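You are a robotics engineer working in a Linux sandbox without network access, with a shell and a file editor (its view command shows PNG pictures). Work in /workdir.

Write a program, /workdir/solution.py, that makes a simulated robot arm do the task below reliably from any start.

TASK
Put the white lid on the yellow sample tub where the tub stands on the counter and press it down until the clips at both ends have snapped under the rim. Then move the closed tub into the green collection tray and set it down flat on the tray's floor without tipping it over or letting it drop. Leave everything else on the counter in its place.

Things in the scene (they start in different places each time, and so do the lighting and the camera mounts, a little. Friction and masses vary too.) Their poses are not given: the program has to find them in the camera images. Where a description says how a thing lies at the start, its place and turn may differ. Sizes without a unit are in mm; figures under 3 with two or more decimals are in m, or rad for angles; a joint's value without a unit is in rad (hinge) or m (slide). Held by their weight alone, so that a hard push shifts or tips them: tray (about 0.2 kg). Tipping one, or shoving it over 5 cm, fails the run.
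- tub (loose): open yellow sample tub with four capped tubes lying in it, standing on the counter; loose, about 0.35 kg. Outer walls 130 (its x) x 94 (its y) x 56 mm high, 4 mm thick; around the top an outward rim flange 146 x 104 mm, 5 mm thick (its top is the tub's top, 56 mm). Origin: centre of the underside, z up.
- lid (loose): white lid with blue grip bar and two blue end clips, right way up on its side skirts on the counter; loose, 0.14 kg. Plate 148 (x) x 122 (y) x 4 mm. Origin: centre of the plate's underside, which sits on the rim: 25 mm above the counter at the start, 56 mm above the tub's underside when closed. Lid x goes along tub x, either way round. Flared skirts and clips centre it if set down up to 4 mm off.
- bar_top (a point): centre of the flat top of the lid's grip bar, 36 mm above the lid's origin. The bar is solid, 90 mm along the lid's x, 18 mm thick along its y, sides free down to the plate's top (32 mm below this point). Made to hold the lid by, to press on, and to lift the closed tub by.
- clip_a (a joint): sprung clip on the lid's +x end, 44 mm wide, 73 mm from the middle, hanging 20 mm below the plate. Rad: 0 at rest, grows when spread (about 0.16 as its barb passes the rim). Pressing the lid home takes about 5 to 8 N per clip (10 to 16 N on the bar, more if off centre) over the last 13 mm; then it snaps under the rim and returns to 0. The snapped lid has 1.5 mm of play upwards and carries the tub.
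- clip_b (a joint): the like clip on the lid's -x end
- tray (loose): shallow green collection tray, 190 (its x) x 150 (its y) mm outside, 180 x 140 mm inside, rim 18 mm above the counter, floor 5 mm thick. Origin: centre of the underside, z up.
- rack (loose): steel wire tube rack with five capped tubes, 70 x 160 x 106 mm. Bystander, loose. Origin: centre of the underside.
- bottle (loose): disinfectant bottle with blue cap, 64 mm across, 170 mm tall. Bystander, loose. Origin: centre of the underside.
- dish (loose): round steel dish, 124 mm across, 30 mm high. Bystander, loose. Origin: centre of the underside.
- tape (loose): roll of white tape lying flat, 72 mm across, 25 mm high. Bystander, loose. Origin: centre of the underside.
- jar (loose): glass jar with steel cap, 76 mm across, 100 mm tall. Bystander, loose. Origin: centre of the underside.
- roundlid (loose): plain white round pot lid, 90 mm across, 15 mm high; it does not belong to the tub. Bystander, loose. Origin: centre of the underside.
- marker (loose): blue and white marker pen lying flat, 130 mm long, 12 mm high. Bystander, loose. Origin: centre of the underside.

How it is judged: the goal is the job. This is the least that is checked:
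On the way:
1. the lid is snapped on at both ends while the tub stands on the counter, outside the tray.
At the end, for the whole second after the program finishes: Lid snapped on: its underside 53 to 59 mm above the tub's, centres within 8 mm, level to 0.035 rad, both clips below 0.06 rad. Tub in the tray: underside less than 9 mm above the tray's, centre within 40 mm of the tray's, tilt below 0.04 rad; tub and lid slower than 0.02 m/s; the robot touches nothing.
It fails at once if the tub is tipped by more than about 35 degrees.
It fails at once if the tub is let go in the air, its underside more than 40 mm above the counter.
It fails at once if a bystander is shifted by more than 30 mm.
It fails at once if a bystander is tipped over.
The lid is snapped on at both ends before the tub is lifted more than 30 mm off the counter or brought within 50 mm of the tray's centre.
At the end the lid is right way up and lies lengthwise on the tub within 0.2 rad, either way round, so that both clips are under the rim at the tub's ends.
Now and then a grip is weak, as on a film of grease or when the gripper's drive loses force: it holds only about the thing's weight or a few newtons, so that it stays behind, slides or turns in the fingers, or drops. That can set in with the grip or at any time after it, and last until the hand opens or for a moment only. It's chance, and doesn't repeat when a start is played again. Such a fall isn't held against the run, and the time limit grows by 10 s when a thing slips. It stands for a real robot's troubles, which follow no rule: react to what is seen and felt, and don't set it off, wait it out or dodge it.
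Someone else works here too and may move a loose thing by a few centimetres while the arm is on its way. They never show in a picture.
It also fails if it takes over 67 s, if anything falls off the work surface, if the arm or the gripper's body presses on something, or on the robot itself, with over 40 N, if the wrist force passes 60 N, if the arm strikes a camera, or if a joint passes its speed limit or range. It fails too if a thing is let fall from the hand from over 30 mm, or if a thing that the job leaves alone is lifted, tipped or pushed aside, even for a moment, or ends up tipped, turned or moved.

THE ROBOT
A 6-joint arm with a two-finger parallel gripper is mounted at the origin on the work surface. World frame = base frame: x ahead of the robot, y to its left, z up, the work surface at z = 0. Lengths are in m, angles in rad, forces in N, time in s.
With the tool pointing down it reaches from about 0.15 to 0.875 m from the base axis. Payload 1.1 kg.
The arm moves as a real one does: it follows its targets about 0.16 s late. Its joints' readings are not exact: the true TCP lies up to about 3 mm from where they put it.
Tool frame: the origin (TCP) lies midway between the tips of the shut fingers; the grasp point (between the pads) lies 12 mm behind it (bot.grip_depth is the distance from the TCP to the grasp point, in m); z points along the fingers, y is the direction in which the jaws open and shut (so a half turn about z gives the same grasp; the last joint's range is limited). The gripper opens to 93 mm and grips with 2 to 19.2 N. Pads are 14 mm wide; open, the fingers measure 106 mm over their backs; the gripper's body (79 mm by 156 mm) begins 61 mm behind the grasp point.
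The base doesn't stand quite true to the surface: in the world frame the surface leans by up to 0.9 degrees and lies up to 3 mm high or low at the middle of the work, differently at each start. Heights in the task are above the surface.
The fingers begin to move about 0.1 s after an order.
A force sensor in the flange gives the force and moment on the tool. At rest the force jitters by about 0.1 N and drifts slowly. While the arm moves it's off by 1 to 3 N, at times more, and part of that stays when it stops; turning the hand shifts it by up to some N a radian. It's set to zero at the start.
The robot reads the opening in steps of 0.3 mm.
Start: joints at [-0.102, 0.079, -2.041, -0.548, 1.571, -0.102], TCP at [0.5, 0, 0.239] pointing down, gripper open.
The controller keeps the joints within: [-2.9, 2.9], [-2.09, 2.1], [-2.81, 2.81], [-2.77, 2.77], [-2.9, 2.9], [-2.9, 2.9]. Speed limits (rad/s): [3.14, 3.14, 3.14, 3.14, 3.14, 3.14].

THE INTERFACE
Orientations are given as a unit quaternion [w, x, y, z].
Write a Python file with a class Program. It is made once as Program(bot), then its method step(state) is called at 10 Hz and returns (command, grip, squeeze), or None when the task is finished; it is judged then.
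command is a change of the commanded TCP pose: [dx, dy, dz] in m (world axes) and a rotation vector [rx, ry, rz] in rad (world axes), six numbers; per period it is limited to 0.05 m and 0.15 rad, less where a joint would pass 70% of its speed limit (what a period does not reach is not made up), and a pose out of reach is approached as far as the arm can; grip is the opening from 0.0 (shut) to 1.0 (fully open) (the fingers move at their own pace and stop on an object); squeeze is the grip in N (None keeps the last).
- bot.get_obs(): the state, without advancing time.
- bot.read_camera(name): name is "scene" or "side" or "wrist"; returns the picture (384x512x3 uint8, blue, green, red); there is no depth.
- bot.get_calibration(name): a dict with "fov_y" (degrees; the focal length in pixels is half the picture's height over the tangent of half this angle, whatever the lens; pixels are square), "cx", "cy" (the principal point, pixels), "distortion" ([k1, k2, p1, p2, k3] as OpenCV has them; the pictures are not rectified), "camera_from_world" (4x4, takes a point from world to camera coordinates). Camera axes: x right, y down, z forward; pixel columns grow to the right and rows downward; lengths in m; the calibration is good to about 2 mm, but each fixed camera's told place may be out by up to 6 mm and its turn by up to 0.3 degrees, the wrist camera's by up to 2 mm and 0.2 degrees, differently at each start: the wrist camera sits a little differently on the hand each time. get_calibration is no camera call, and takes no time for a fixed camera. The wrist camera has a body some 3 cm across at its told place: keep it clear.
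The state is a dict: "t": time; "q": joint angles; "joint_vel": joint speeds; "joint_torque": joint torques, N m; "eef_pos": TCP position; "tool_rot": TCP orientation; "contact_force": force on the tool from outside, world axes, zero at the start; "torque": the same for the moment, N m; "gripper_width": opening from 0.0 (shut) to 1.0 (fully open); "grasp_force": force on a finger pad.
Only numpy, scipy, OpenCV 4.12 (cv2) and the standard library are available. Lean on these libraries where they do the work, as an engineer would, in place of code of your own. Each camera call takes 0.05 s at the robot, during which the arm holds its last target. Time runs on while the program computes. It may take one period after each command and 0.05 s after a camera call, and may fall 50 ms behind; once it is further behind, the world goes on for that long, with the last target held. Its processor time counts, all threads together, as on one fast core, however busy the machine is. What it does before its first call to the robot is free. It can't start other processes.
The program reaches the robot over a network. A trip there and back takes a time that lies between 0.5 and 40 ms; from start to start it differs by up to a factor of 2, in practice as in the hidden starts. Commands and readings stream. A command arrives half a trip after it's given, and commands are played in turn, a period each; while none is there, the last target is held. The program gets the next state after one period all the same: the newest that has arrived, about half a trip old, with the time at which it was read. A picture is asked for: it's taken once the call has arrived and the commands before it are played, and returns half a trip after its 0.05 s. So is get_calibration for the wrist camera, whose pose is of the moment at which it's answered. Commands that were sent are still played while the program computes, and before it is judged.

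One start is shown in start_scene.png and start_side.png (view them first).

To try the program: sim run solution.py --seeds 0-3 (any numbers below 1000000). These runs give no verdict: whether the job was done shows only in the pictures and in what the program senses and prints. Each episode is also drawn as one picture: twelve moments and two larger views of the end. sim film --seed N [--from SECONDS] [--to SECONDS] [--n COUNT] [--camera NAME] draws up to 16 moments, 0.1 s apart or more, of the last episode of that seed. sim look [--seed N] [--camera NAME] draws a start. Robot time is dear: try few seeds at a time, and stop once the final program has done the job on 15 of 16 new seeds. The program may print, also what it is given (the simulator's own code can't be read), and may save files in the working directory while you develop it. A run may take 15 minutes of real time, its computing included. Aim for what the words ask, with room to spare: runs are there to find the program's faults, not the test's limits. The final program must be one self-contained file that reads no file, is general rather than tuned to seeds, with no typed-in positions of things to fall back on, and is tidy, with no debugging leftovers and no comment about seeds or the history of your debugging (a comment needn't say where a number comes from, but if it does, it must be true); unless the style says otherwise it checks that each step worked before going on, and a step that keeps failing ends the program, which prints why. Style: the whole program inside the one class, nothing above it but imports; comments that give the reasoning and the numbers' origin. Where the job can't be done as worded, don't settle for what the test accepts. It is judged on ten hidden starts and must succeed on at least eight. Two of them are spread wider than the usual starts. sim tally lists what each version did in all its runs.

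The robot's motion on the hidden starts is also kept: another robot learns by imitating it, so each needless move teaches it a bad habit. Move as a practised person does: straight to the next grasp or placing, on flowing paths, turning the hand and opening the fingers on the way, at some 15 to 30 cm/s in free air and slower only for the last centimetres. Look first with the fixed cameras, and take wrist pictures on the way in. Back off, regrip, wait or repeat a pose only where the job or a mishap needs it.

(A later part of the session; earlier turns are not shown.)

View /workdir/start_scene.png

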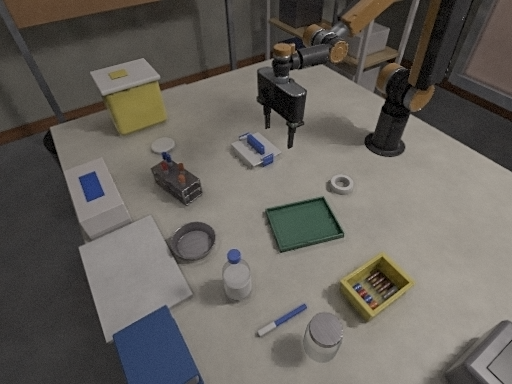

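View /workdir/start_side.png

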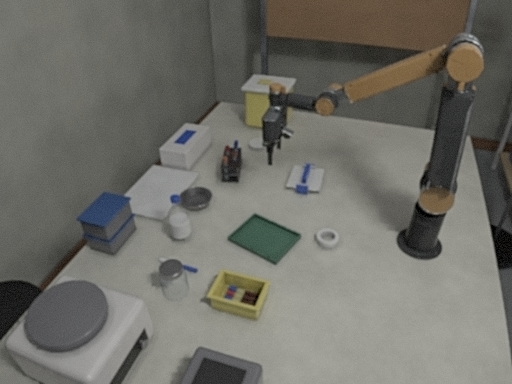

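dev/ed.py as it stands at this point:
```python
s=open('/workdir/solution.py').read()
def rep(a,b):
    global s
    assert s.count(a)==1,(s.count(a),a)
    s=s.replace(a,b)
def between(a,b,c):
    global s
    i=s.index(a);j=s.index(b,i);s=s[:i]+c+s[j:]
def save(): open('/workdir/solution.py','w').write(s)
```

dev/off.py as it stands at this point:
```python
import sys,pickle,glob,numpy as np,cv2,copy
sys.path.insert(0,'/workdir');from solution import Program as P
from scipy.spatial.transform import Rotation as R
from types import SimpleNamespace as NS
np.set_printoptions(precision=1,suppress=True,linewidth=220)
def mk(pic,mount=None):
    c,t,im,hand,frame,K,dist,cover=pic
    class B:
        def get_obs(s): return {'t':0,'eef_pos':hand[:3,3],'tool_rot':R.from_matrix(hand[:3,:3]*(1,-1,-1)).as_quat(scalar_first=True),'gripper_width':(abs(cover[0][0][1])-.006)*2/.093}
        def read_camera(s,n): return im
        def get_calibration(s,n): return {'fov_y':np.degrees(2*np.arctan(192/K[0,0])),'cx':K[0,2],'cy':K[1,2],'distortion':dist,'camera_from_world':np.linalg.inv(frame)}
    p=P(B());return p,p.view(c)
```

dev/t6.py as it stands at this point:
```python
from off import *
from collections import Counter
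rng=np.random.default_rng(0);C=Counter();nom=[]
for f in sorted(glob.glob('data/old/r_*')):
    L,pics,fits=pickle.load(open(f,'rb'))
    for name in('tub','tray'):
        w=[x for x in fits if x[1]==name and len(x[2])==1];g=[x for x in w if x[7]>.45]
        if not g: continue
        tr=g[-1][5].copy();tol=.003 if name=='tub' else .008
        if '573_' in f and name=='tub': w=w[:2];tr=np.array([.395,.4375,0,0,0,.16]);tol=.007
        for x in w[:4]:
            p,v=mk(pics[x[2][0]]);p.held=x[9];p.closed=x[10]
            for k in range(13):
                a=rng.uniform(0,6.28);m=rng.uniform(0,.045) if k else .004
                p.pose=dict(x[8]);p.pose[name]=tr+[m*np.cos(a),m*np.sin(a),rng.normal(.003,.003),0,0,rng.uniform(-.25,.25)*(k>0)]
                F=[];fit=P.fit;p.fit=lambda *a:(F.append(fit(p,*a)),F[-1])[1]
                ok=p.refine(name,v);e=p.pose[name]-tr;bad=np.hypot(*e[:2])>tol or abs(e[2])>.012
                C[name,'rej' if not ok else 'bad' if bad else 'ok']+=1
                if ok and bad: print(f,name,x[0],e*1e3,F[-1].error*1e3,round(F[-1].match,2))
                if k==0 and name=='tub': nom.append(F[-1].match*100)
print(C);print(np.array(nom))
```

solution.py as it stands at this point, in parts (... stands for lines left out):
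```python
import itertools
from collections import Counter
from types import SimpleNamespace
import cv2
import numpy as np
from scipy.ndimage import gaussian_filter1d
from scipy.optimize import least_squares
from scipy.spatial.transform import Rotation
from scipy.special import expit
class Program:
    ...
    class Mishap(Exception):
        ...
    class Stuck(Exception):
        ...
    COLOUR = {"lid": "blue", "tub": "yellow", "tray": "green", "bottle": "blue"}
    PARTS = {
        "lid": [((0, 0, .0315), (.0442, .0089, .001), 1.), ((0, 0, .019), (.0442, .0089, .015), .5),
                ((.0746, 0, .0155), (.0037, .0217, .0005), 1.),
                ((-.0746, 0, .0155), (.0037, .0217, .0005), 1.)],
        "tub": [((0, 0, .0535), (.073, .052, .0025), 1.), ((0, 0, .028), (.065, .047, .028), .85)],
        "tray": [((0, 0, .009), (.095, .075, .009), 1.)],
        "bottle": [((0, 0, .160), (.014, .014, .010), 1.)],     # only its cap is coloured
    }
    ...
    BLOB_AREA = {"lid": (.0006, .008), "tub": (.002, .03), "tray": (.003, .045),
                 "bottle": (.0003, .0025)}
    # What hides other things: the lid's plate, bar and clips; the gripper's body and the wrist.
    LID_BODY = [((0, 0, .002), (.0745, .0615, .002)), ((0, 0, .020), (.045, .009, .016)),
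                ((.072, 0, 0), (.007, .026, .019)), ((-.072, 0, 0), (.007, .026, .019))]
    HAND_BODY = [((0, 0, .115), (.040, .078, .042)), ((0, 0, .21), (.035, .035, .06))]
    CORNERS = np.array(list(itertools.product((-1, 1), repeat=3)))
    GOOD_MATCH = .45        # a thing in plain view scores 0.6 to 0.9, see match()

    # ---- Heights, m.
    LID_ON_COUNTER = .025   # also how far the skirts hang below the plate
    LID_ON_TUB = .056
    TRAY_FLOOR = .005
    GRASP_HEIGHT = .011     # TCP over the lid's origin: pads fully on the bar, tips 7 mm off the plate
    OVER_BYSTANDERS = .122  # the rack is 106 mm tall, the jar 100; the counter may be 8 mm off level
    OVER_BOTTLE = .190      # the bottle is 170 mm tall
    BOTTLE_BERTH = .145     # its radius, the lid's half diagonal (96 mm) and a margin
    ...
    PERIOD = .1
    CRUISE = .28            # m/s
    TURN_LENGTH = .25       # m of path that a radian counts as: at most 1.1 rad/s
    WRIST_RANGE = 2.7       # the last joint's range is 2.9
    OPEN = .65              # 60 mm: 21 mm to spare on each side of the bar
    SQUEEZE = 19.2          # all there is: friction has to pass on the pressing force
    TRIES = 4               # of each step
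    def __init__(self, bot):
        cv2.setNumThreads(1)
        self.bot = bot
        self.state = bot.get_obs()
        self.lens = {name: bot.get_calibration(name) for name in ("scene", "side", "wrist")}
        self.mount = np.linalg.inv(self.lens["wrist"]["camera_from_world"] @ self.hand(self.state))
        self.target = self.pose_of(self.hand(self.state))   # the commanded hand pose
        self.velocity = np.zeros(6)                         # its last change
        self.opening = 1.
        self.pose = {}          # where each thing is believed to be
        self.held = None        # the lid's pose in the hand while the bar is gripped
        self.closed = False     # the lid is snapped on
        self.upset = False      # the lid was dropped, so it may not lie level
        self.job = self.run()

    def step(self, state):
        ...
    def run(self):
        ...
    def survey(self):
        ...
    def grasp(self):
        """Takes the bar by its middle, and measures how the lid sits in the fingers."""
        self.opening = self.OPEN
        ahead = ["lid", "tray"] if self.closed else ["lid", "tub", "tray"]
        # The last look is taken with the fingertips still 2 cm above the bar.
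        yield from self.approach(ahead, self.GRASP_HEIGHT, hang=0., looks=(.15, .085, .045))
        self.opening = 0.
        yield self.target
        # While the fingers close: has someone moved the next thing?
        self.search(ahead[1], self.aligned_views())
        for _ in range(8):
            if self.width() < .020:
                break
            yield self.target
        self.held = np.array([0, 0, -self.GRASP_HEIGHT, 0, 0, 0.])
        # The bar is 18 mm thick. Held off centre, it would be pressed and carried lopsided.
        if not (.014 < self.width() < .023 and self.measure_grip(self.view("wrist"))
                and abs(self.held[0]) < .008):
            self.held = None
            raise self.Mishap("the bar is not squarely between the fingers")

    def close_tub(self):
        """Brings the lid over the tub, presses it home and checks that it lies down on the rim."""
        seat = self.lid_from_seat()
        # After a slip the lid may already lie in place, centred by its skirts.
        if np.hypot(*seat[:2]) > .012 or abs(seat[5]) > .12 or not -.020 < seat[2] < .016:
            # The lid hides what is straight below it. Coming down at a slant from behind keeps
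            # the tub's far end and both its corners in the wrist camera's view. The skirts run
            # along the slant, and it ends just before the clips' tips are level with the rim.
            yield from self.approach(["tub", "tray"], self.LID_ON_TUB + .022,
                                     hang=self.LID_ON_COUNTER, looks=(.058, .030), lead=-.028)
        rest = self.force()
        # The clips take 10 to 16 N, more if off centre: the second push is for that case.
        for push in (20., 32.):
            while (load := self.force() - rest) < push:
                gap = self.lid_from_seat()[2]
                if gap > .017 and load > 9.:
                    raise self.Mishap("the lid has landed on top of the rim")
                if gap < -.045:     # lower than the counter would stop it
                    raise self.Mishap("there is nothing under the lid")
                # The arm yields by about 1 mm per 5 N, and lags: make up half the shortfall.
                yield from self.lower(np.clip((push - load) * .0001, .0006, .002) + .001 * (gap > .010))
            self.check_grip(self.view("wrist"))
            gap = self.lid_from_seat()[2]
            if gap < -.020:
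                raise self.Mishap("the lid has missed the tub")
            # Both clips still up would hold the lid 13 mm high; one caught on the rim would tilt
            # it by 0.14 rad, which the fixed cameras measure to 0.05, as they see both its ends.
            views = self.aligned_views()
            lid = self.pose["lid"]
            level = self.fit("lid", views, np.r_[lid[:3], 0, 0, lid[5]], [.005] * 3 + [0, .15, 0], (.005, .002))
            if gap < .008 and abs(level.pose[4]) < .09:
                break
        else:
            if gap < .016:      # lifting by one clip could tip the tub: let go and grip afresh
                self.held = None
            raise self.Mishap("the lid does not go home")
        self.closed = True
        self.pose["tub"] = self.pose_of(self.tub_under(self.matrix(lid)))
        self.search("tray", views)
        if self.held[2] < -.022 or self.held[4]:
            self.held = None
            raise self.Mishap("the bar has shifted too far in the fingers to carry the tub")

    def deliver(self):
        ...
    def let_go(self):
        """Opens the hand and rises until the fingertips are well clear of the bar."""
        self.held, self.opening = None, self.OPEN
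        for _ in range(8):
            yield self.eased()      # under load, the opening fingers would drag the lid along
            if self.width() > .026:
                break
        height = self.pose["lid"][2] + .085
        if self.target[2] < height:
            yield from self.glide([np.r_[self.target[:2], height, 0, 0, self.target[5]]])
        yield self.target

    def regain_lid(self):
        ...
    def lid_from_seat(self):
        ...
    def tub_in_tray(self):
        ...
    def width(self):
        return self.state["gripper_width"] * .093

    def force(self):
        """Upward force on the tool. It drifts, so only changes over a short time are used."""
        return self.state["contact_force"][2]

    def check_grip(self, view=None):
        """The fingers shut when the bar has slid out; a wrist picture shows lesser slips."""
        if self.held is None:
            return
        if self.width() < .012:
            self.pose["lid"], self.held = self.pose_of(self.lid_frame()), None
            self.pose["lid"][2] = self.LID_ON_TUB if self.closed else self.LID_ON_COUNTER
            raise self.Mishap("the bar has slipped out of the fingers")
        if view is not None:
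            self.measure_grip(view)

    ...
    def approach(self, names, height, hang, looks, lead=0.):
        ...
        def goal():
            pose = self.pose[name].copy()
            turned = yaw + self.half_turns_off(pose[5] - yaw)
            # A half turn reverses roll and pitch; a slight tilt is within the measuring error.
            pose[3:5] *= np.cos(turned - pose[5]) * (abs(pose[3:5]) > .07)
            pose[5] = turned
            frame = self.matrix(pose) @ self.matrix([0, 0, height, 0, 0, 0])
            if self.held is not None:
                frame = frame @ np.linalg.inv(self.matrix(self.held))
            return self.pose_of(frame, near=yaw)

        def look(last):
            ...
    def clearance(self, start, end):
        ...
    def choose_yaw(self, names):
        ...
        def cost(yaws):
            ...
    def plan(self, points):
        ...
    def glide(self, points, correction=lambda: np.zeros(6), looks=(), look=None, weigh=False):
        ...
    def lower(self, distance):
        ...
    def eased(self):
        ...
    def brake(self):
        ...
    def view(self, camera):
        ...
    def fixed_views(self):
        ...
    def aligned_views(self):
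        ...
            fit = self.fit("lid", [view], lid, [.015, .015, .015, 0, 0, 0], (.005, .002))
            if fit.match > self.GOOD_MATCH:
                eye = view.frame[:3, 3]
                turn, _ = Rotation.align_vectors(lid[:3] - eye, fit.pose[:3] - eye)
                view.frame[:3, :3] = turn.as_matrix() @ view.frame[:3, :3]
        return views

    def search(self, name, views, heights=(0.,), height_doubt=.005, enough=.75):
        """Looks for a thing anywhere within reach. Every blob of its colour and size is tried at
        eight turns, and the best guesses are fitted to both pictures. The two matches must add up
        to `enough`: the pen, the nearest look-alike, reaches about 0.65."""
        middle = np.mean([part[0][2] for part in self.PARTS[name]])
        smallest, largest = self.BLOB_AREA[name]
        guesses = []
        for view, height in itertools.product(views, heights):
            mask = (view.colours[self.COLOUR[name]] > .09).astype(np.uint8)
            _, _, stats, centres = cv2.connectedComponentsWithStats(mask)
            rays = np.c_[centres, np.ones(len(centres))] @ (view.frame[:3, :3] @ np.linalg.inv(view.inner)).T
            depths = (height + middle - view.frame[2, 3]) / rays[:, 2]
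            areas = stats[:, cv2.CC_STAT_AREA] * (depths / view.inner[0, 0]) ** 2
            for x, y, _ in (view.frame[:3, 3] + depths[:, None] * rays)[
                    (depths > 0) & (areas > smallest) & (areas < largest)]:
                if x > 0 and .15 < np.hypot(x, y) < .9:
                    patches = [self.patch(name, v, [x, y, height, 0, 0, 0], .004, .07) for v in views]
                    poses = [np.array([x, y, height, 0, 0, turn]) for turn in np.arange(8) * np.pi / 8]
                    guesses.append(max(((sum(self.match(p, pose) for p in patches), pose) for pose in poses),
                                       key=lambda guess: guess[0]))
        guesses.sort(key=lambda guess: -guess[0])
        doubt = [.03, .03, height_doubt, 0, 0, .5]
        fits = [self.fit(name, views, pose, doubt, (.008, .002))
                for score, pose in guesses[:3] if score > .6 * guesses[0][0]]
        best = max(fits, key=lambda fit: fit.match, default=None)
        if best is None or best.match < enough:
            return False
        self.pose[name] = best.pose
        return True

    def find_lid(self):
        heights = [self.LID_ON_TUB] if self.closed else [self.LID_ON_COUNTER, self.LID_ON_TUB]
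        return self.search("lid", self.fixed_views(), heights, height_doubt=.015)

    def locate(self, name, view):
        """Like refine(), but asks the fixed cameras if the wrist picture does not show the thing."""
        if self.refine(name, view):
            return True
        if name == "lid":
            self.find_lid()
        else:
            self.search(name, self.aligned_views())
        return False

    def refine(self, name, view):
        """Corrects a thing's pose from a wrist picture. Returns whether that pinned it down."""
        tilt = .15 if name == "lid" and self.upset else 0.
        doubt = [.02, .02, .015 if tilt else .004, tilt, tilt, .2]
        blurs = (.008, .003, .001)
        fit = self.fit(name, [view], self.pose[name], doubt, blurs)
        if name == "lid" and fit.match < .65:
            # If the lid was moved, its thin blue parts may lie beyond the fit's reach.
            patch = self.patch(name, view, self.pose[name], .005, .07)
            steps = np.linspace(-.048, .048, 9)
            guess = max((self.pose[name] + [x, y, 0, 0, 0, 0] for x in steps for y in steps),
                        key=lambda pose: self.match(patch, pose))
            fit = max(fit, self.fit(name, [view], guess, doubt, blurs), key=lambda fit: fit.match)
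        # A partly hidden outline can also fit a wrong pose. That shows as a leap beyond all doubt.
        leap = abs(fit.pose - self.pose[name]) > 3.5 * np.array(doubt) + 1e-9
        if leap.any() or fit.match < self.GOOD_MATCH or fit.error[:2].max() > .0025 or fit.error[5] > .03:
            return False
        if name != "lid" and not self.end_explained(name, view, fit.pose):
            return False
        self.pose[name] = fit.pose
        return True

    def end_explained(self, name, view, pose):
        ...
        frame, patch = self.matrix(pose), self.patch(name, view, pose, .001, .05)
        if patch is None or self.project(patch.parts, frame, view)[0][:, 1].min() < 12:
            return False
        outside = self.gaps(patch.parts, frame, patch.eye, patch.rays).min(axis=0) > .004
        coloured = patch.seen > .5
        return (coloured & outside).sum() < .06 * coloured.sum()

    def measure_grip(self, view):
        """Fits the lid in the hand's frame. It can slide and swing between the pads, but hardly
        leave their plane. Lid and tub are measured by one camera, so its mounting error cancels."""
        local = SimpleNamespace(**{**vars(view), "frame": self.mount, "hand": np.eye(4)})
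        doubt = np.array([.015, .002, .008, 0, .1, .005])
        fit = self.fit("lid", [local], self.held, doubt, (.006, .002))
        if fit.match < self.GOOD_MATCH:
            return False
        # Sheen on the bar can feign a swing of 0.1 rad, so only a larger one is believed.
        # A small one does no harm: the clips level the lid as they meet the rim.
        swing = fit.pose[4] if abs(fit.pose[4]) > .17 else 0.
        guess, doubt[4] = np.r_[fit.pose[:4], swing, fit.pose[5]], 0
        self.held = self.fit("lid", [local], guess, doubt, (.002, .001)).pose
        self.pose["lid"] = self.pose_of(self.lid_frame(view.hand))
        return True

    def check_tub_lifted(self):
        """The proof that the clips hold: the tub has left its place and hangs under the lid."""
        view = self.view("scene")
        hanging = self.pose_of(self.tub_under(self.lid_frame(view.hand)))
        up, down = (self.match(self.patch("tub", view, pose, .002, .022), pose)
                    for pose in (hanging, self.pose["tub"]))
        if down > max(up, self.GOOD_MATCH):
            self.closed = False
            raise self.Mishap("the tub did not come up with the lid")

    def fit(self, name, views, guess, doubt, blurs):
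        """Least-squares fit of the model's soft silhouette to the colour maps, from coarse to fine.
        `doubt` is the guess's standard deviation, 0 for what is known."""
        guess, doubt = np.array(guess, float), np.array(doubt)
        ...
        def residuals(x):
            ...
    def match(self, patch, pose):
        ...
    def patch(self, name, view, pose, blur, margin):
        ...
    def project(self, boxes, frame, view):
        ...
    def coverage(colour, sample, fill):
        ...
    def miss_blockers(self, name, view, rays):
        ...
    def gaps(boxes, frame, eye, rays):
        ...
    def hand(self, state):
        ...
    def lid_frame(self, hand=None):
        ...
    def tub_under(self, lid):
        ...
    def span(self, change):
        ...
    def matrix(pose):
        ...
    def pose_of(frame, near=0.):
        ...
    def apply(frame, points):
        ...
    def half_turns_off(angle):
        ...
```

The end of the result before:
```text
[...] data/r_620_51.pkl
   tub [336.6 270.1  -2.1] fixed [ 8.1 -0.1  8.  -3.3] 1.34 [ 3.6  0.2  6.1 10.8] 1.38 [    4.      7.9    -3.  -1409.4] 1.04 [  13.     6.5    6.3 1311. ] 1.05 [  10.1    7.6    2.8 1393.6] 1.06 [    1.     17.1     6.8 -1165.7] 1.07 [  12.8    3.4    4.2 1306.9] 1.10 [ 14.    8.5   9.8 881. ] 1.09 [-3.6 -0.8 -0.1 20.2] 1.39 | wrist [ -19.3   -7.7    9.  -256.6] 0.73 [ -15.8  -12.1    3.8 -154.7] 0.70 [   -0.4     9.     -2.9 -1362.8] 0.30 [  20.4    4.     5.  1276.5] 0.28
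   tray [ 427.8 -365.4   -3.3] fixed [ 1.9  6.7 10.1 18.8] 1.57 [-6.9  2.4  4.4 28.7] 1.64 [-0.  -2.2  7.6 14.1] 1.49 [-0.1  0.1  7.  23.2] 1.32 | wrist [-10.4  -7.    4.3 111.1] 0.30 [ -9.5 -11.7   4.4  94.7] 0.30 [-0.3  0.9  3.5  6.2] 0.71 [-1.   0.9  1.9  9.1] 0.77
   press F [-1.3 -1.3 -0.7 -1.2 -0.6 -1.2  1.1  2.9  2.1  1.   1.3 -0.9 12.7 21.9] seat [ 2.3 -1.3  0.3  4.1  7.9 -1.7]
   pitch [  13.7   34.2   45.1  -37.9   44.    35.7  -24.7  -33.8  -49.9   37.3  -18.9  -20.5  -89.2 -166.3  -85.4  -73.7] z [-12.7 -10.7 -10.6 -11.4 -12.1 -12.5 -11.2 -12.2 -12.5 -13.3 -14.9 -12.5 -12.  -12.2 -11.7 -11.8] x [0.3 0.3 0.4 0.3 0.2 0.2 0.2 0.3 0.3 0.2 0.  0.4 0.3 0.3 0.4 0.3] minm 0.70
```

```bash
cd /workdir; cp data/r_* data/old/; python3 dev/show.py 502_302 f 8 18.3 | cut -c1-175
```

View /workdir/pics/e.png

```text
9.68   FIT lid ['wrist'] pose [   4.7    1.4  -26.6    0.  -222.   -25.7] d [   5.1    1.5  -15.4    0.  -222.   -15. ] err [0.3 0.2 0.6 0.  7.1 3.1] m 0.65
9.68   FIT lid ['wrist'] pose [   4.9    1.3  -24.2    0.  -222.   -31.1] d [ 0.2 -0.1  2.4  0.   0.  -5.4] err [0.1 0.2 0.5 0.  0.  3. ] m 0.64
9.79   FIT lid ['scene'] pose [ 504.1 -343.4   36.7   -8.  -237.3  -63.3] d [ 0.9 -3.5 -0.9  0.   0.   0. ] err [ 5.6 11.1  8.9  0.   0.   0. ] m 0.51
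9.79   FIT lid ['side'] pose [ 499.3 -349.3   51.7   -8.4 -237.9  -63.1] d [-4.1 -9.2 14.1  0.   0.   0. ] err [ 5.5 12.9  8.7  0.   0.   0. ] m 0.54
9.79   FIT lid ['scene', 'side'] pose [ 499.9 -340.7   40.4    0.   -45.8  -63.4] d [ -3.   -0.9   2.8   0.  -45.8   0. ] err [ 2.4  4.   3.2  0.  53.7  0. ] m 1.11
9.79   FIT tray ['scene', 'side'] pose [509.8  74.4  -5.9   0.    0.  108.6] d [ -6.6  -6.1  -5.9   0.    0.  108.6] err [ 1.4  2.1  2.3  0.   0.  19. ] m 1.68
9.79   FIT tray ['scene', 'side'] pose [509.8  74.5  -5.8   0.    0.  108.6] d [  0.7 -18.   -5.8   0.    0.  108.6] err [ 1.4  2.1  2.3  0.   0.  19. ] m 1.68
11.27   FIT lid ['scene', 'side'] pose [ 495.5 -342.5   49.4    0.     0.    -6.6] d [ 0.7  2.9 -6.6  0.   0.  -6.6] err [ 2.6  7.2  4.7  0.   0.  76.7] m 1.17
11.27   FIT lid ['scene', 'side'] pose [ 496.3 -341.1   50.1    0.     0.     7.2] d [-3.5 -5.7 -5.9  0.   0.   7.2] err [ 2.5  7.1  4.7  0.   0.  74.9] m 1.17
11.38   FIT lid ['wrist'] pose [ 495.9 -339.4   51.5    9.6   -7.8  -33. ] d [  0.4   3.2   2.2   9.6  -7.8 -26.5] err [ 0.2  0.4  0.7 14.9  8.7  3.2] m 0.74
11.38   FIT tray ['wrist'] pose [509.8  74.4  -5.9   0.    0.  108.6] d [0. 0. 0. 0. 0. 0.] err [ 20.  20.   4.   0.   0. 200.] m 0.30
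11.51   FIT lid ['scene'] pose [ 497.7 -338.7   48.6    9.6   -7.8  -33. ] d [ 1.8  0.6 -2.9  0.   0.   0. ] err [ 5.6 11.   8.7  0.   0.   0. ] m 0.62
11.51   FIT lid ['side'] pose [ 495.  -341.2   53.7    9.6   -7.8  -33. ] d [-0.9 -1.8  2.2  0.   0.   0. ] err [ 4.5 12.6  8.   0.   0.   0. ] m 0.56
11.51   FIT tray ['scene', 'side'] pose [510.2  70.7  -0.7   0.    0.  110.6] d [  0.1  -4.6  -0.7   0.    0.  110.6] err [ 1.4  2.1  2.3  0.   0.  19. ] m 1.70
11.51   FIT tray ['scene', 'side'] pose [510.2  70.8  -0.7   0.    0.  110.8] d [ -4.8  -6.1  -0.7   0.    0.  110.8] err [ 1.4  2.1  2.3  0.   0.  19. ] m 1.70
11.62   FIT lid ['wrist'] pose [ 495.9 -339.4   51.6    7.3   -8.4  -32.7] d [ 0.  -0.1  0.  -2.3 -0.5  0.3] err [ 0.3  0.4  0.7 13.6  8.7  3.3] m 0.74
11.78   FIT lid ['wrist'] pose [ 496.1 -339.6   51.4    7.1   -9.4  -33.1] d [ 0.2 -0.2 -0.1 -0.2 -1.  -0.3] err [ 0.3  0.4  0.7 13.6  8.7  3.3] m 0.75
11.95   FIT lid ['wrist'] pose [ 496.1 -339.5   51.1   11.6  -10.6  -34.5] d [-0.   0.1 -0.4  4.6 -1.3 -1.4] err [ 0.2  0.4  0.7 12.1  8.4  3.1] m 0.74
12.78   FIT lid ['scene'] pose [ 498.  -339.3   49.    11.6  -10.6  -34.5] d [ 1.9  0.2 -2.1  0.   0.   0. ] err [ 5.6 11.4  9.2  0.   0.   0. ] m 0.64
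12.78   FIT lid ['side'] pose [ 492.4 -342.4   54.7   11.6  -10.6  -34.5] d [-3.7 -2.9  3.6  0.   0.   0. ] err [ 4.8 12.8  8.7  0.   0.   0. ] m 0.57
12.78   FIT tray ['scene', 'side'] pose [511.2  72.5  -0.    0.    0.  109.8] d [ -0.7  -5.7  -0.    0.    0.  109.8] err [ 1.4  2.1  2.3  0.   0.  19. ] m 1.70
12.78   FIT tray ['scene', 'side'] pose [511.2  72.5  -0.    0.    0.  109.8] d [ -4.   -5.1  -0.    0.    0.  109.8] err [ 1.4  2.1  2.3  0.   0.  19. ] m 1.70
12.99   FIT lid ['wrist'] pose [ -0.8   0.1 -15.3   0.  -40.5  -5.3] d [ -0.8   0.1  -4.3   0.  -40.5  -5.3] err [ 0.4  0.2  1.5  0.  19.3  3.6] m 0.65
12.99   FIT lid ['wrist'] pose [ -1.4  -0.5 -11.3   0.    0.   -2.1] d [-0.6 -0.5  4.   0.   0.   3.2] err [0.1 0.2 0.8 0.  0.  3.3] m 0.65
15.32   FIT lid ['wrist'] pose [ -0.7   0.1 -16.1   0.  -51.3  -6.7] d [  0.8   0.6  -4.7   0.  -51.3  -4.6] err [ 0.4  0.2  1.5  0.  20.   3.6] m 0.63
15.32   FIT lid ['wrist'] pose [ -1.5  -0.5 -11.4   0.    0.   -2.9] d [-0.8 -0.6  4.6  0.   0.   3.8] err [0.1 0.2 0.8 0.  0.  3.3] m 0.63
15.32   FIT tray ['wrist'] pose [534.9  60.8  -0.1   0.    0.   31.9] d [-20.5  -6.   -0.1   0.    0.  -69. ] err [ 5.   9.9  4.   0.   0.  66.4] m 0.30
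15.74   FIT lid ['wrist'] pose [   3.6    1.2  -27.5    0.  -220.4  -20.2] d [   5.1    1.7  -16.1    0.  -220.4  -17.4] err [0.3 0.2 0.6 0.  6.9 3.1] m 0.62
15.74   FIT lid ['wrist'] pose [   3.8    1.4  -26.2    0.  -220.4  -27.1] d [ 0.2  0.2  1.4  0.   0.  -6.8] err [0.1 0.2 0.5 0.  0.  3. ] m 0.62
15.74   FIT tray ['wrist'] pose [544.4  70.8  -0.    0.    0.  135.1] d [-11.    4.   -0.    0.    0.   34.1] err [ 6.1 10.1  4.   0.   0.  81.1] m -0.00
15.91   FIT lid ['scene'] pose [ 561.7   64.    96.7   -0.3 -220.6   75.5] d [-2.  -4.7 -0.6  0.   0.   0. ] err [ 5.5  8.6 11.4  0.   0.   0. ] m 0.60
15.91   FIT lid ['side'] pose [ 560.1   56.9  107.7   -0.2 -218.9   75.6] d [ -2.7 -11.8  14.9   0.    0.    0. ] err [ 4.9 11.4  9.5  0.   0.   0. ] m 0.70
15.91   FIT tray ['scene', 'side'] pose [513.1  75.5  -7.7   0.    0.  112.7] d [  19.1  -36.5   -7.7    0.     0.  -672.7] err [ 1.8  2.4  2.8  0.   0.  24.6] m 1.62
15.91   FIT tray ['scene', 'side'] pose [513.2  75.5  -7.6   0.    0.  113.4] d [   0.2  -45.7   -7.6    0.     0.  -279.3] err [ 1.8  2.4  2.8  0.   0.  24.6] m 1.63
16.63   FIT lid ['wrist'] pose [  0.    0.8 -18.8   0.  -81.1 -18.3] d [ -3.8  -0.6   7.3   0.  139.2   8.7] err [ 0.5  0.2  1.5  0.  19.6  3.6] m 0.68
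16.63   FIT lid ['wrist'] pose [ -1.4  -0.2 -12.2   0.    0.   -6.4] d [-1.4 -1.   6.6  0.   0.  12. ] err [0.1 0.2 0.8 0.  0.  3.3] m 0.69
16.63   FIT tray ['wrist'] pose [507.4  76.9  -5.    0.    0.   96. ] d [ -5.8   1.3   2.6   0.    0.  -17.4] err [0.2 0.4 0.9 0.  0.  3.7] m 0.82
16.80   FIT lid ['scene'] pose [521.   73.8 109.2   4.3 207.5 132.1] d [ 0.9 -0.1 -2.1  0.   0.   0. ] err [ 6.   8.3 11.4  0.   0.   0. ] m 0.68
16.80   FIT lid ['side'] pose [517.6  70.  115.2   4.3 210.6 132.8] d [-2.  -3.9  3.6  0.   0.   0. ] err [ 4.3 11.3  9.1  0.   0.   0. ] m 0.55
16.80   FIT tray ['scene', 'side'] pose [511.1  72.5   2.8   0.    0.  112.6] d [  15.9  -30.4    2.8    0.     0.  -280.1] err [ 1.6  2.4  2.8  0.   0.  21.8] m 1.63
16.80   FIT tray ['scene', 'side'] pose [ 517.6   52.7    0.3    0.     0.  1719.6] d [ -14.6  -51.2    0.3    0.     0.  -636.6] err [ 1.6  2.5  2.9  0.   0.  22.3] m 1.22
17.53   FIT lid ['wrist'] pose [   4.4    1.3  -28.6    0.  -243.6  -21.8] d [   5.8    1.5  -16.4    0.  -243.6  -15.5] err [0.3 0.2 0.7 0.  6.5 3.1] m 0.51
17.53   FIT lid ['wrist'] pose [   3.2    2.3  -32.7    0.  -243.6  -30. ] d [-1.3  1.  -4.1  0.   0.  -8.2] err [0.1 0.2 0.4 0.  0.  3.1] m 0.53
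17.53   FIT tray ['wrist'] pose [509.   77.8   2.7   0.    0.  110. ] d [-2.1  5.4 -0.1  0.   0.  -2.7] err [ 0.6  1.7  4.   0.   0.  10. ] m 0.71
18.26   FIT lid ['wrist'] pose [  0.2   0.9 -19.    0.  -92.3 -21.1] d [ -2.9  -1.4  13.7   0.  151.3   8.9] err [ 0.5  0.2  1.4  0.  20.4  3.6] m 0.68
18.26   FIT lid ['wrist'] pose [ -1.4  -0.1 -12.3   0.    0.   -8.1] d [-1.7 -1.   6.7  0.   0.  13. ] err [0.1 0.2 0.8 0.  0.  3.3] m 0.69
18.26   FIT tray ['wrist'] pose [502.6  70.6  -6.6   0.    0.  168.4] d [-6.4 -7.2 -9.4  0.   0.  58.4] err [0.5 0.7 0.9 0.  0.  8.4] m 0.85
```

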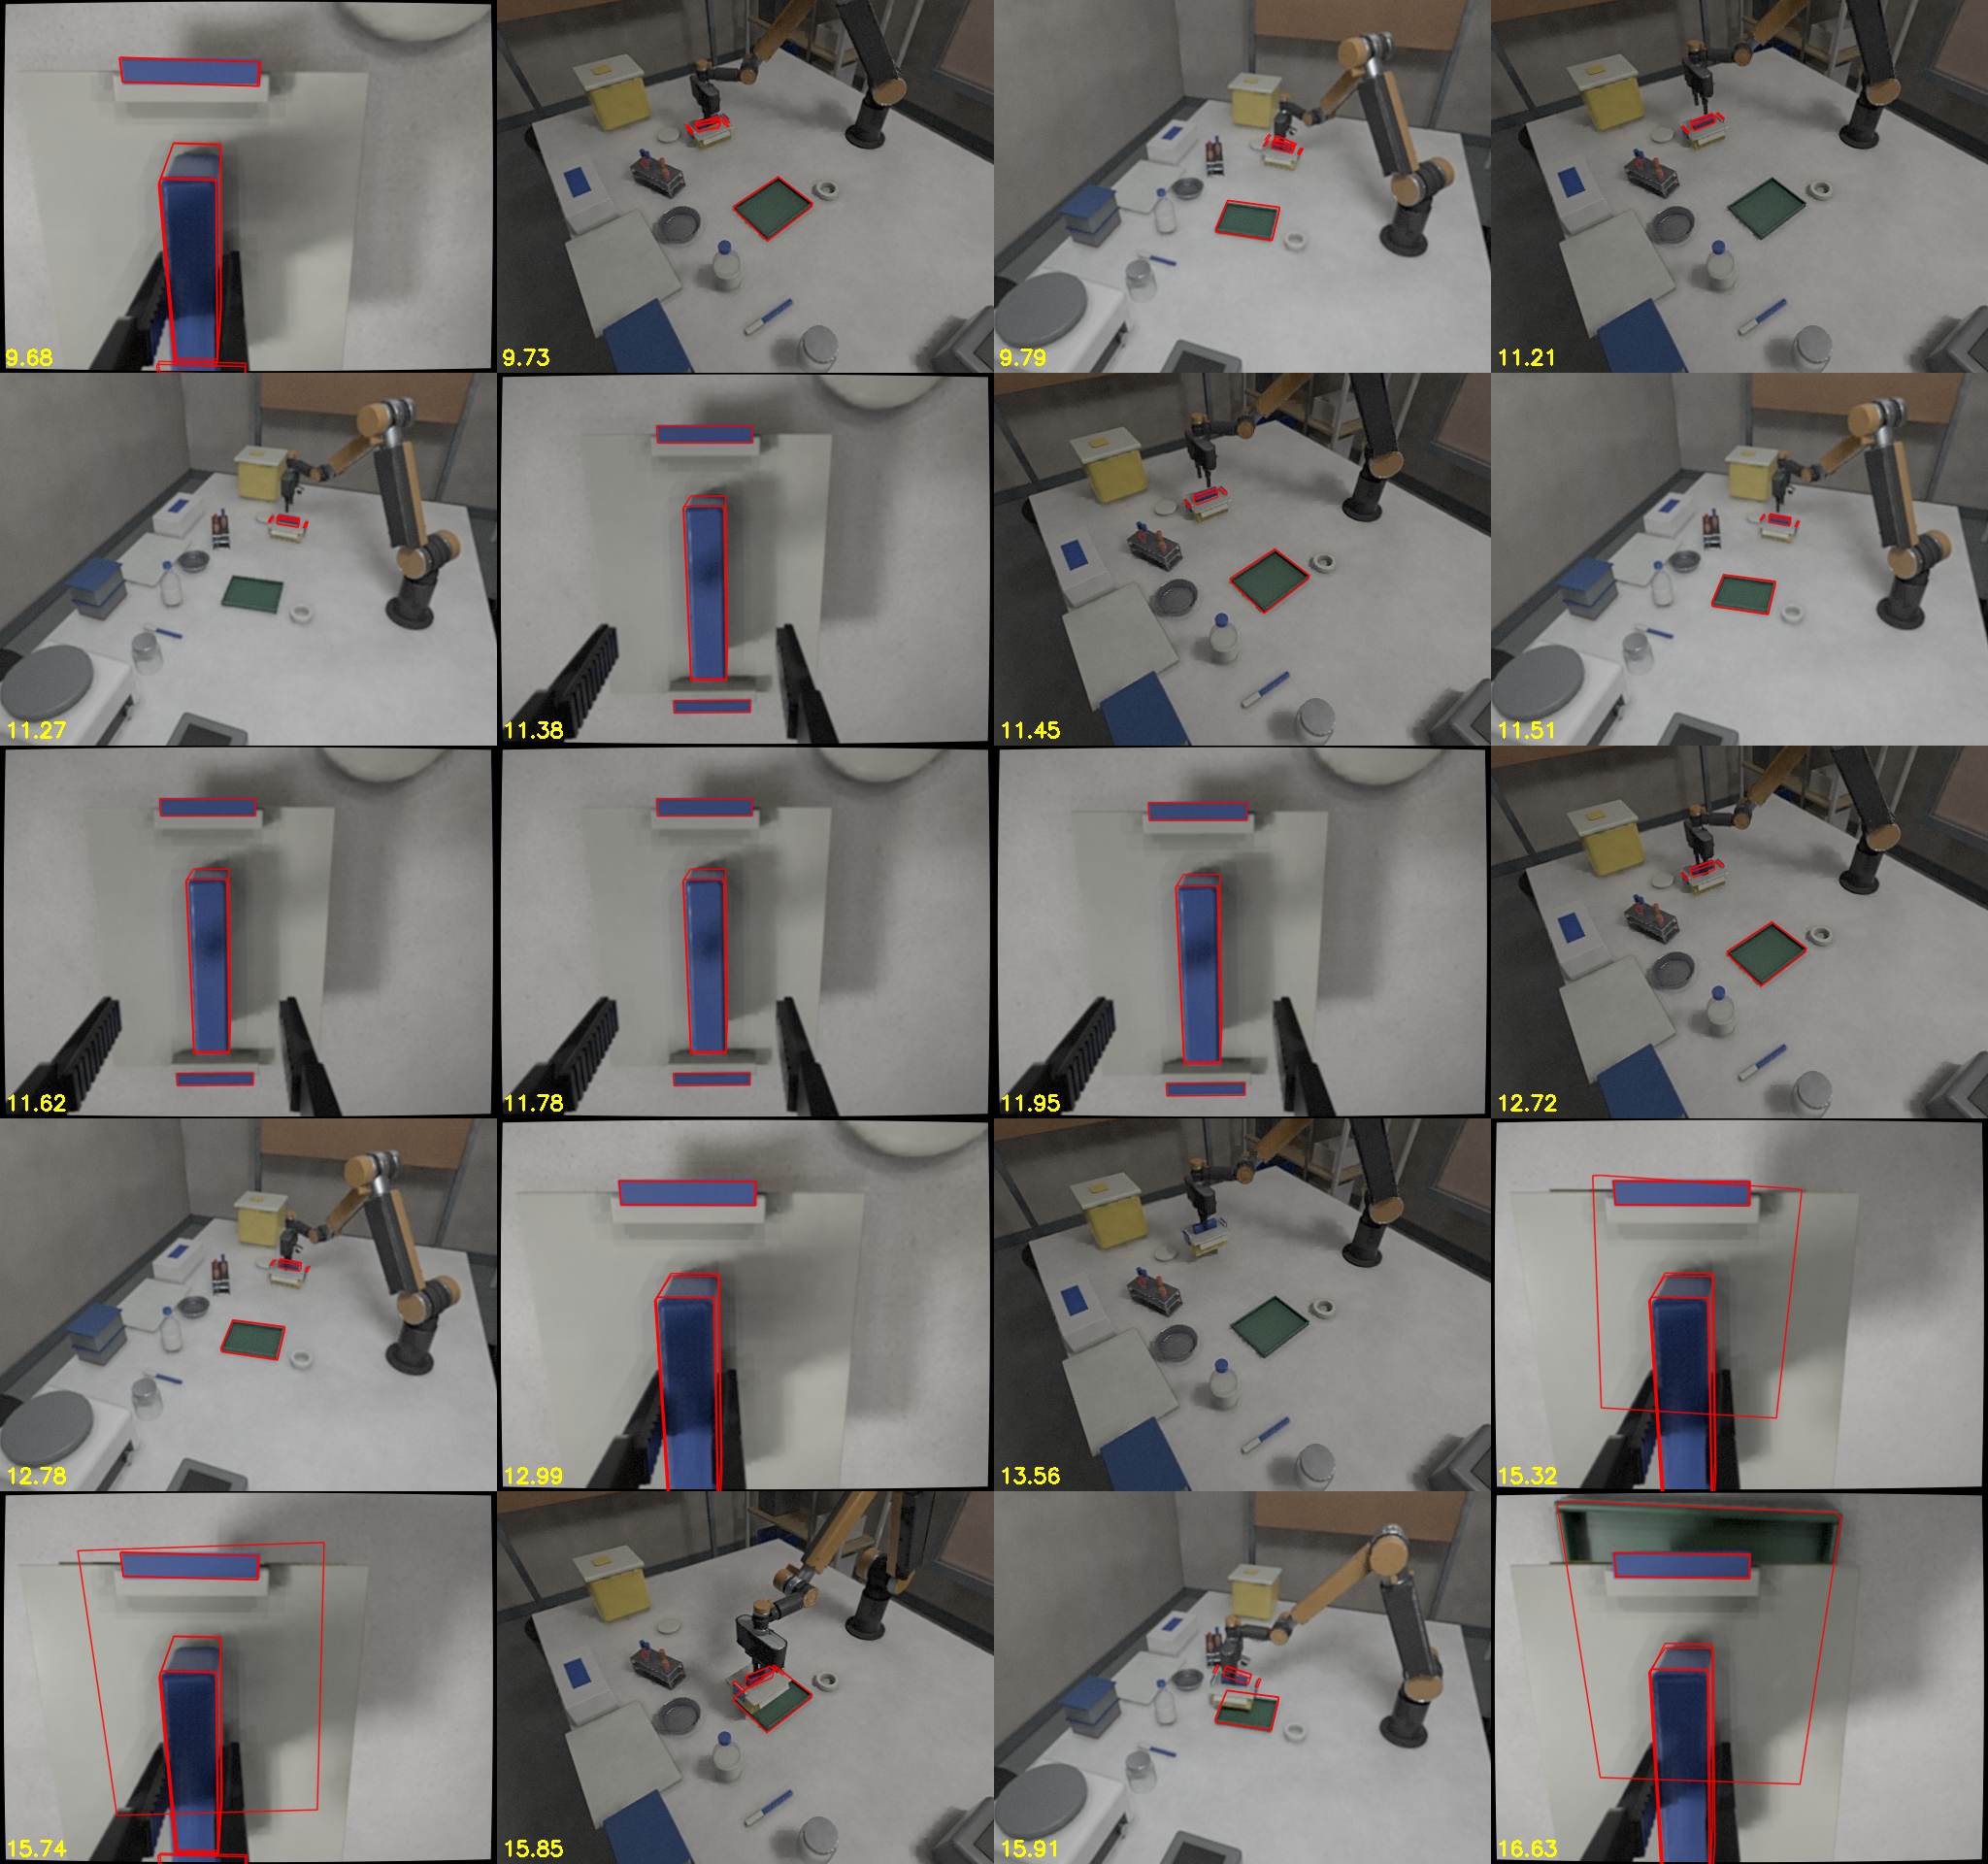

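```bash
cd /workdir; python3 - <<'E'
import sys;sys.path.insert(0,'dev')
from ed import *
import ed
between('''    def measure_grip(''','''    def check_tub_lifted(''','''    def measure_grip(self, view):
        """Fits the lid in the hand's frame. It can slide and swing between the pads, but hardly
        leave their plane. Lid and tub are measured by one camera, so its mounting error cancels."""
        # Near the fingers the bar mirrors the hand: only its tip and the clip beyond are used.
        local = SimpleNamespace(**{**vars(view), "frame": self.mount, "hand": np.eye(4),
                                   "cover": [((-.03, 0, .02), (.055, .04, .03))]})
        doubt, blurs = [.015, .002, .008, 0, 0, .005], (.006, .002, .001)
        fit = self.fit("lid", [local], self.held, doubt, blurs)
        if fit.match < self.GOOD_MATCH or self.span(fit.pose - self.held) > .006:
            # The clip has moved, and one end alone does not tell a slide from a swing.
            hand = self.pose_of(view.hand)
            swing = self.lid_pitch(self.fixed_views()) - hand[4]
            guess = np.r_[self.held[:4], swing if abs(swing) > self.TILTED else 0., self.held[5]]
            fit = self.fit("lid", [local], guess, doubt, blurs)
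        if fit.match < self.GOOD_MATCH:
            return False
        self.held = fit.pose
        return True

    def lid_pitch(self, views):
        """The fixed cameras see both ends of the lid, and so its pitch, to about 0.05 rad."""
        lid = self.pose_of(self.lid_frame(views[0].hand))
        return self.fit("lid", views, lid, [.008, .008, .008, 0, .2, 0], (.005, .002)).pose[4]

''')
rep('''    GOOD_MATCH = .45 ''','''    TILTED = .09            # rad; less is within the measuring error, and the clips even it out
    GOOD_MATCH = .45 ''')
rep("(abs(pose[3:5]) > .07)","(abs(pose[3:5]) > self.TILTED)")
rep("            # A half turn reverses roll and pitch; a slight tilt is within the measuring error.","            # A half turn reverses roll and pitch. A slight tilt is not followed.")
between('''            # Both clips still up would''','''                break
        else:
            if gap''','''            # Both clips still up would hold the lid 13 mm high; one caught on the rim would tilt
            # it by 0.14 rad.
            views = self.aligned_views()
            if gap < .008 and abs(self.lid_pitch(views)) < self.TILTED:
''')
rep("self.tub_under(self.matrix(lid)))\n        self.search(\"tray\", views)","self.tub_under(self.lid_frame()))\n        self.recheck(\"tray\", views)")
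rep("self.search(ahead[1], self.aligned_views())","self.recheck(ahead[1], self.aligned_views())")
rep("self.search(name, self.aligned_views())","self.recheck(name, self.aligned_views())")
# one place where the hand gives the lid up
rep('''            self.held = None
            raise self.Mishap("the bar is not squarely''','''            self.held = None
            raise self.Mishap("the bar is not squarely''')
rep('''                self.held = None
            raise self.Mishap("the lid does not go home")''','''                self.give_up_grip()
            raise self.Mishap("the lid does not go home")''')
rep('''            self.held = None
            raise self.Mishap("the bar has shifted''','''            self.give_up_grip()
            raise self.Mishap("the bar has shifted''')
rep('''            self.pose["lid"], self.held = self.pose_of(self.lid_frame()), None
''','''            self.give_up_grip()
''')
rep('''        self.held, self.opening = None, self.OPEN
''','''        self.give_up_grip()
        self.opening = self.OPEN
''')
rep('''    def check_grip(''','''    def give_up_grip(self):
        """From now on the lid stays where it is instead of moving with the hand."""
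        self.pose["lid"], self.held = self.pose_of(self.lid_frame()), None

    def check_grip(''')
between('''                    patches = [self.patch(name, v, [x, y''','''        guesses.sort(''','''                    poses = [np.array([x, y, height, 0, 0, turn]) for turn in np.arange(8) * np.pi / 8]
                    guesses.append(self.best_of(name, views, poses))
''')
rep('''    def find_lid(self):''','''    def recheck(self, name, views):
        """Looks for a thing near its last place, in case it has been moved. Unlike a blob's
        centre, this start is not led astray when the hand hides part of the thing."""
        steps = np.linspace(-.04, .04, 5)
        x, y, _, _, _, yaw = self.pose[name]
        poses = [np.array([x + dx, y + dy, 0, 0, 0, yaw + turn])
                 for dx, dy, turn in itertools.product(steps, steps, (-.3, 0, .3))]
        fit = self.fit(name, views, self.best_of(name, views, poses)[1], [.02, .02, .005, 0, 0, .2], (.006, .002))
        if fit.match > self.BOTH_MATCH:
            self.pose[name] = fit.pose

    def best_of(self, name, views, poses):
        """The summed match and the pose of the best of some poses close together."""
        patches = [self.patch(name, view, np.mean(poses, axis=0), .005, .07) for view in views]
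        scores = [sum(self.match(patch, pose) for patch in patches) for pose in poses]
        return max(scores), poses[np.argmax(scores)]

    def find_lid(self):''')
between('''            patch = self.patch(name, view, self.pose[name], .005, .07)''','''            fit = max(fit''','''            steps = np.linspace(-.048, .048, 9)
            _, guess = self.best_of(name, [view], [self.pose[name] + [x, y, 0, 0, 0, 0] for x in steps for y in steps])
''')
rep("height_doubt=.005, enough=.75):","height_doubt=.005, enough=BOTH_MATCH):")
rep('''fitted to both pictures. The two matches must add up
        to `enough`: the pen, the nearest look-alike, reaches about 0.65."""''','''fitted to both pictures. The two matches must add up
        to `enough`."""''')
rep("see match()\n","see match()\n    BOTH_MATCH = .75        # summed over both fixed cameras; the pen, taken for the lid, gets 0.65\n")
save()
E
cat > dev/t8.py <<'E'
from off import *
for f in sorted(glob.glob('data/old/r_*')):
    L,pics,fits=pickle.load(open(f,'rb'));print(f)
    idx=sorted({x[2][0] for x in fits if x[1]=='lid' and abs(x[5][0])<.05 and abs(x[5][1])<.05});o=[]
    for i in idx[:9]:
        p,v=mk(pics[i]);p.held=np.array([0,0,-.011,0,0,0]);p.lid_pitch=lambda v:0;p.fixed_views=lambda:print('ALARM',end=' ')
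        F=[];p.fit=lambda *a:(F.append(P.fit(p,*a)),F[-1])[1];p.measure_grip(v);o.append(np.r_[F[0].pose[[0,1,2,5]]*1e3,F[0].match*100])
    o=np.array(o);print('   x',o[:,0],'y',o[:,1].min().round(1),o[:,1].max().round(1),'z',o[:,2],'yaw',o[:,3].min().round(),o[:,3].max().round(),'m',o[:,4].min().round())
    al=[x for x in fits if x[1]=='lid' and len(x[2])==1 and pics[x[2][0]][0]!='wrist'];print('    ',end='')
    for a,b in list(zip(al[::2],al[1::2]))[:7]:
        name='tray' if a[10] else 'tub'
        if name=='tub' and abs(a[4][2]-.056)<.012: name='tray'
        g=[x for x in fits if x[1]==name and len(x[2])==1 and x[7]>.45];tr=g[-1][5]
        (p,v),(_,w)=mk(pics[a[2][0]]),mk(pics[b[2][0]]);p.held=a[9];p.closed=a[10];p.pose=dict(a[8]);an=np.random.rand()*6.28
        p.pose[name]=tr+[.04*np.cos(an),.04*np.sin(an),0,0,0,np.random.uniform(-.3,.3)]
        p.recheck(name,[v,w]);print(name,((p.pose[name]-tr)[[0,1,5]]*1e3).round(),'p%.2f'%p.lid_pitch([v,w]),end=' ')
    print()
E
python3 dev/t8.py
```

```text
data/old/r_374_302.pkl
   x [-0.8 -1.1 -1.2 -1.3 -0.9 -0.7 -0.7 -0.7] y -0.9 0.2 z [-10.1 -14.4 -14.8 -15.4 -12.6  -9.5  -9.3  -9.7] yaw -0.0 3.0 m 66.0
    tub [ -5.   3. -20.] p-0.01 tray [ 3. -7. 11.] p0.02 
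data/old/r_483_-382.pkl
   x [-0.7 -0.6 -0.6 -0.6 -0.7 -0.7 -0.7 -0.8 -0.7] y -1.5 -0.8 z [-14.2 -10.8 -10.5 -10.  -10.5 -10.6 -10.  -11.4 -11.4] yaw -0.0 2.0 m 67.0
    tub [ 2. -1. -9.] p-0.01 tub [ 1. -2. -5.] p-0.00 tub [ 3. -3. 54.] p-0.01 tray [ 3. -4. 12.] p-0.02 
data/old/r_502_302.pkl
   x [-0.1 -0.1 -0.1 -0.3 -0.4 -1.3 -1.3 -1.3 -1.2] y -1.3 -0.8 z [-10.2  -8.1  -8.3  -9.   -9.1  -9.2  -8.8  -9.1  -9.2] yaw -2.0 4.0 m 64.0
    tub [ -6.  -1. -80.] p-0.01 tub [  2.   0. -35.] p-0.02 tub [  5.  13. -55.] p-0.15 tray [  3.  -4. -12.] p0.01 tray [  4.  -2. -14.] p-0.01 tray [  6.   1. -15.] p-0.15 tray [  4.  -2. -14.] p0.19 
data/old/r_509_282.pkl
   x [1.3 1.4 1.3 1.2 1.3 1.3 1.3 1.3] y -2.0 -1.5 z [-12.6  -8.7  -9.6 -10.1  -9.6 -11.7 -11.9 -11.9] yaw -1.0 3.0 m 64.0
    tub [ 1. 11. 30.] p-0.06 tray [-1. -4. 18.] p-0.02 
data/old/r_528_419.pkl
ALARM ALARM    x [-0.2 -0.3 -0.6 -0.5 -0.3 -0.3 -0.2 -0.2 -0.1] y -1.9 -1.3 z [-15.6 -15.1 -17.3 -17.  -15.2 -12.7 -12.1 -11.4 -10.8] yaw -1.0 2.0 m 66.0
    tub [-38. -13. -89.] p0.01 tray [16. 20. 14.] p0.07 
data/old/r_537_312.pkl
   x [-1.3 -1.3 -1.4 -1.6 -1.6 -1.5 -1.5 -1.4 -1.4] y -1.8 -1.1 z [-11.1 -12.  -12.  -12.6 -11.9 -11.6 -11.6 -11.8 -11.3] yaw -0.0 2.0 m 72.0
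    tub [ 1. -1.  9.] p0.00 tub [ 1.  0. 20.] p0.04 tray [   5.  -27. -102.] p-0.03 tray [ -1.  -9. -32.] p0.00 
data/old/r_572_-109.pkl
   x [ 0.1 -0.  -0.1 -0.2 -0.1 -0.1 -0.   0.1] y 0.4 0.6 z [-12.9 -13.5 -14.6 -15.2 -15.3 -12.9 -12.9 -12.5] yaw 1.0 3.0 m 67.0
    tub [3. 1. 3.] p-0.09 tub [ 4. -2. 33.] p-0.03 tray [-3. -9. 14.] p-0.01 
data/old/r_573_-109.pkl
ALARM ALARM ALARM ALARM ALARM    x [  0.1  -0.    0.   -0.6  -4.5  -6.2  -7.4 -10.6  -1.2] y -1.1 3.0 z [-12.8 -13.5 -13.5 -16.1 -29.2 -33.9 -37.4 -49.1 -17.1] yaw -16.0 3.0 m 63.0
    tub [-20.   1. -53.] p-0.08 tray [ -2. -10.  16.] p0.02 tray [-1. -9. 27.] p0.00 tray [-4. -7. 17.] p-0.04 tray [ -0. -12.   6.] p0.08 
data/old/r_598_135.pkl
   x [-0.  -0.1 -0.2 -0.5 -0.4 -0.3 -0.3 -0.2 -0.3] y -2.0 -1.5 z [-14.2 -12.5 -12.9 -14.8 -14.6 -13.5 -13.7 -13.5 -13.6] yaw -2.0 1.0 m 67.0
    tub [-2.  1.  1.] p-0.06 tub [-1. -3. 27.] p-0.01 tray [-0. -1.  7.] p-0.02 
data/old/r_606_83.pkl
   x [-1.4 -1.6 -1.6 -1.7 -1.5 -1.4 -1.4 -1.4 -1.4] y 0.0 0.6 z [ -8.5  -9.5 -10.   -9.6  -8.7  -8.9  -9.   -9.4  -9.2] yaw -2.0 4.0 m 69.0
    tub [ -0.  15. -72.] p-0.03 tub [ 3.  1. 83.] p-0.04 tray [-1. -6.  8.] p0.00 tray [-4. -3.  6.] p-0.01 tray [-3. -2.  5.] p0.02 
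data/old/r_620_51.pkl
   x [0.3 0.3 0.4 0.3 0.2 0.2 0.2 0.3 0.3] y -1.0 -0.4 z [-12.6 -10.5 -10.5 -11.8 -11.8 -12.  -10.9 -12.4 -12.6] yaw -1.0 3.0 m 70.0
    tub [ 4.  0. 11.] p-0.07 tub [ 0. -1.  3.] p-0.11 tub [-1. -2. 16.] p-0.03 tub [-0. -2. 18.] p-0.03 tub [ 1. -2. 13.] p-0.02 tub [  0.  -5. -11.] p-0.01 tub [ -3.  -4. -11.] p-0.04
```

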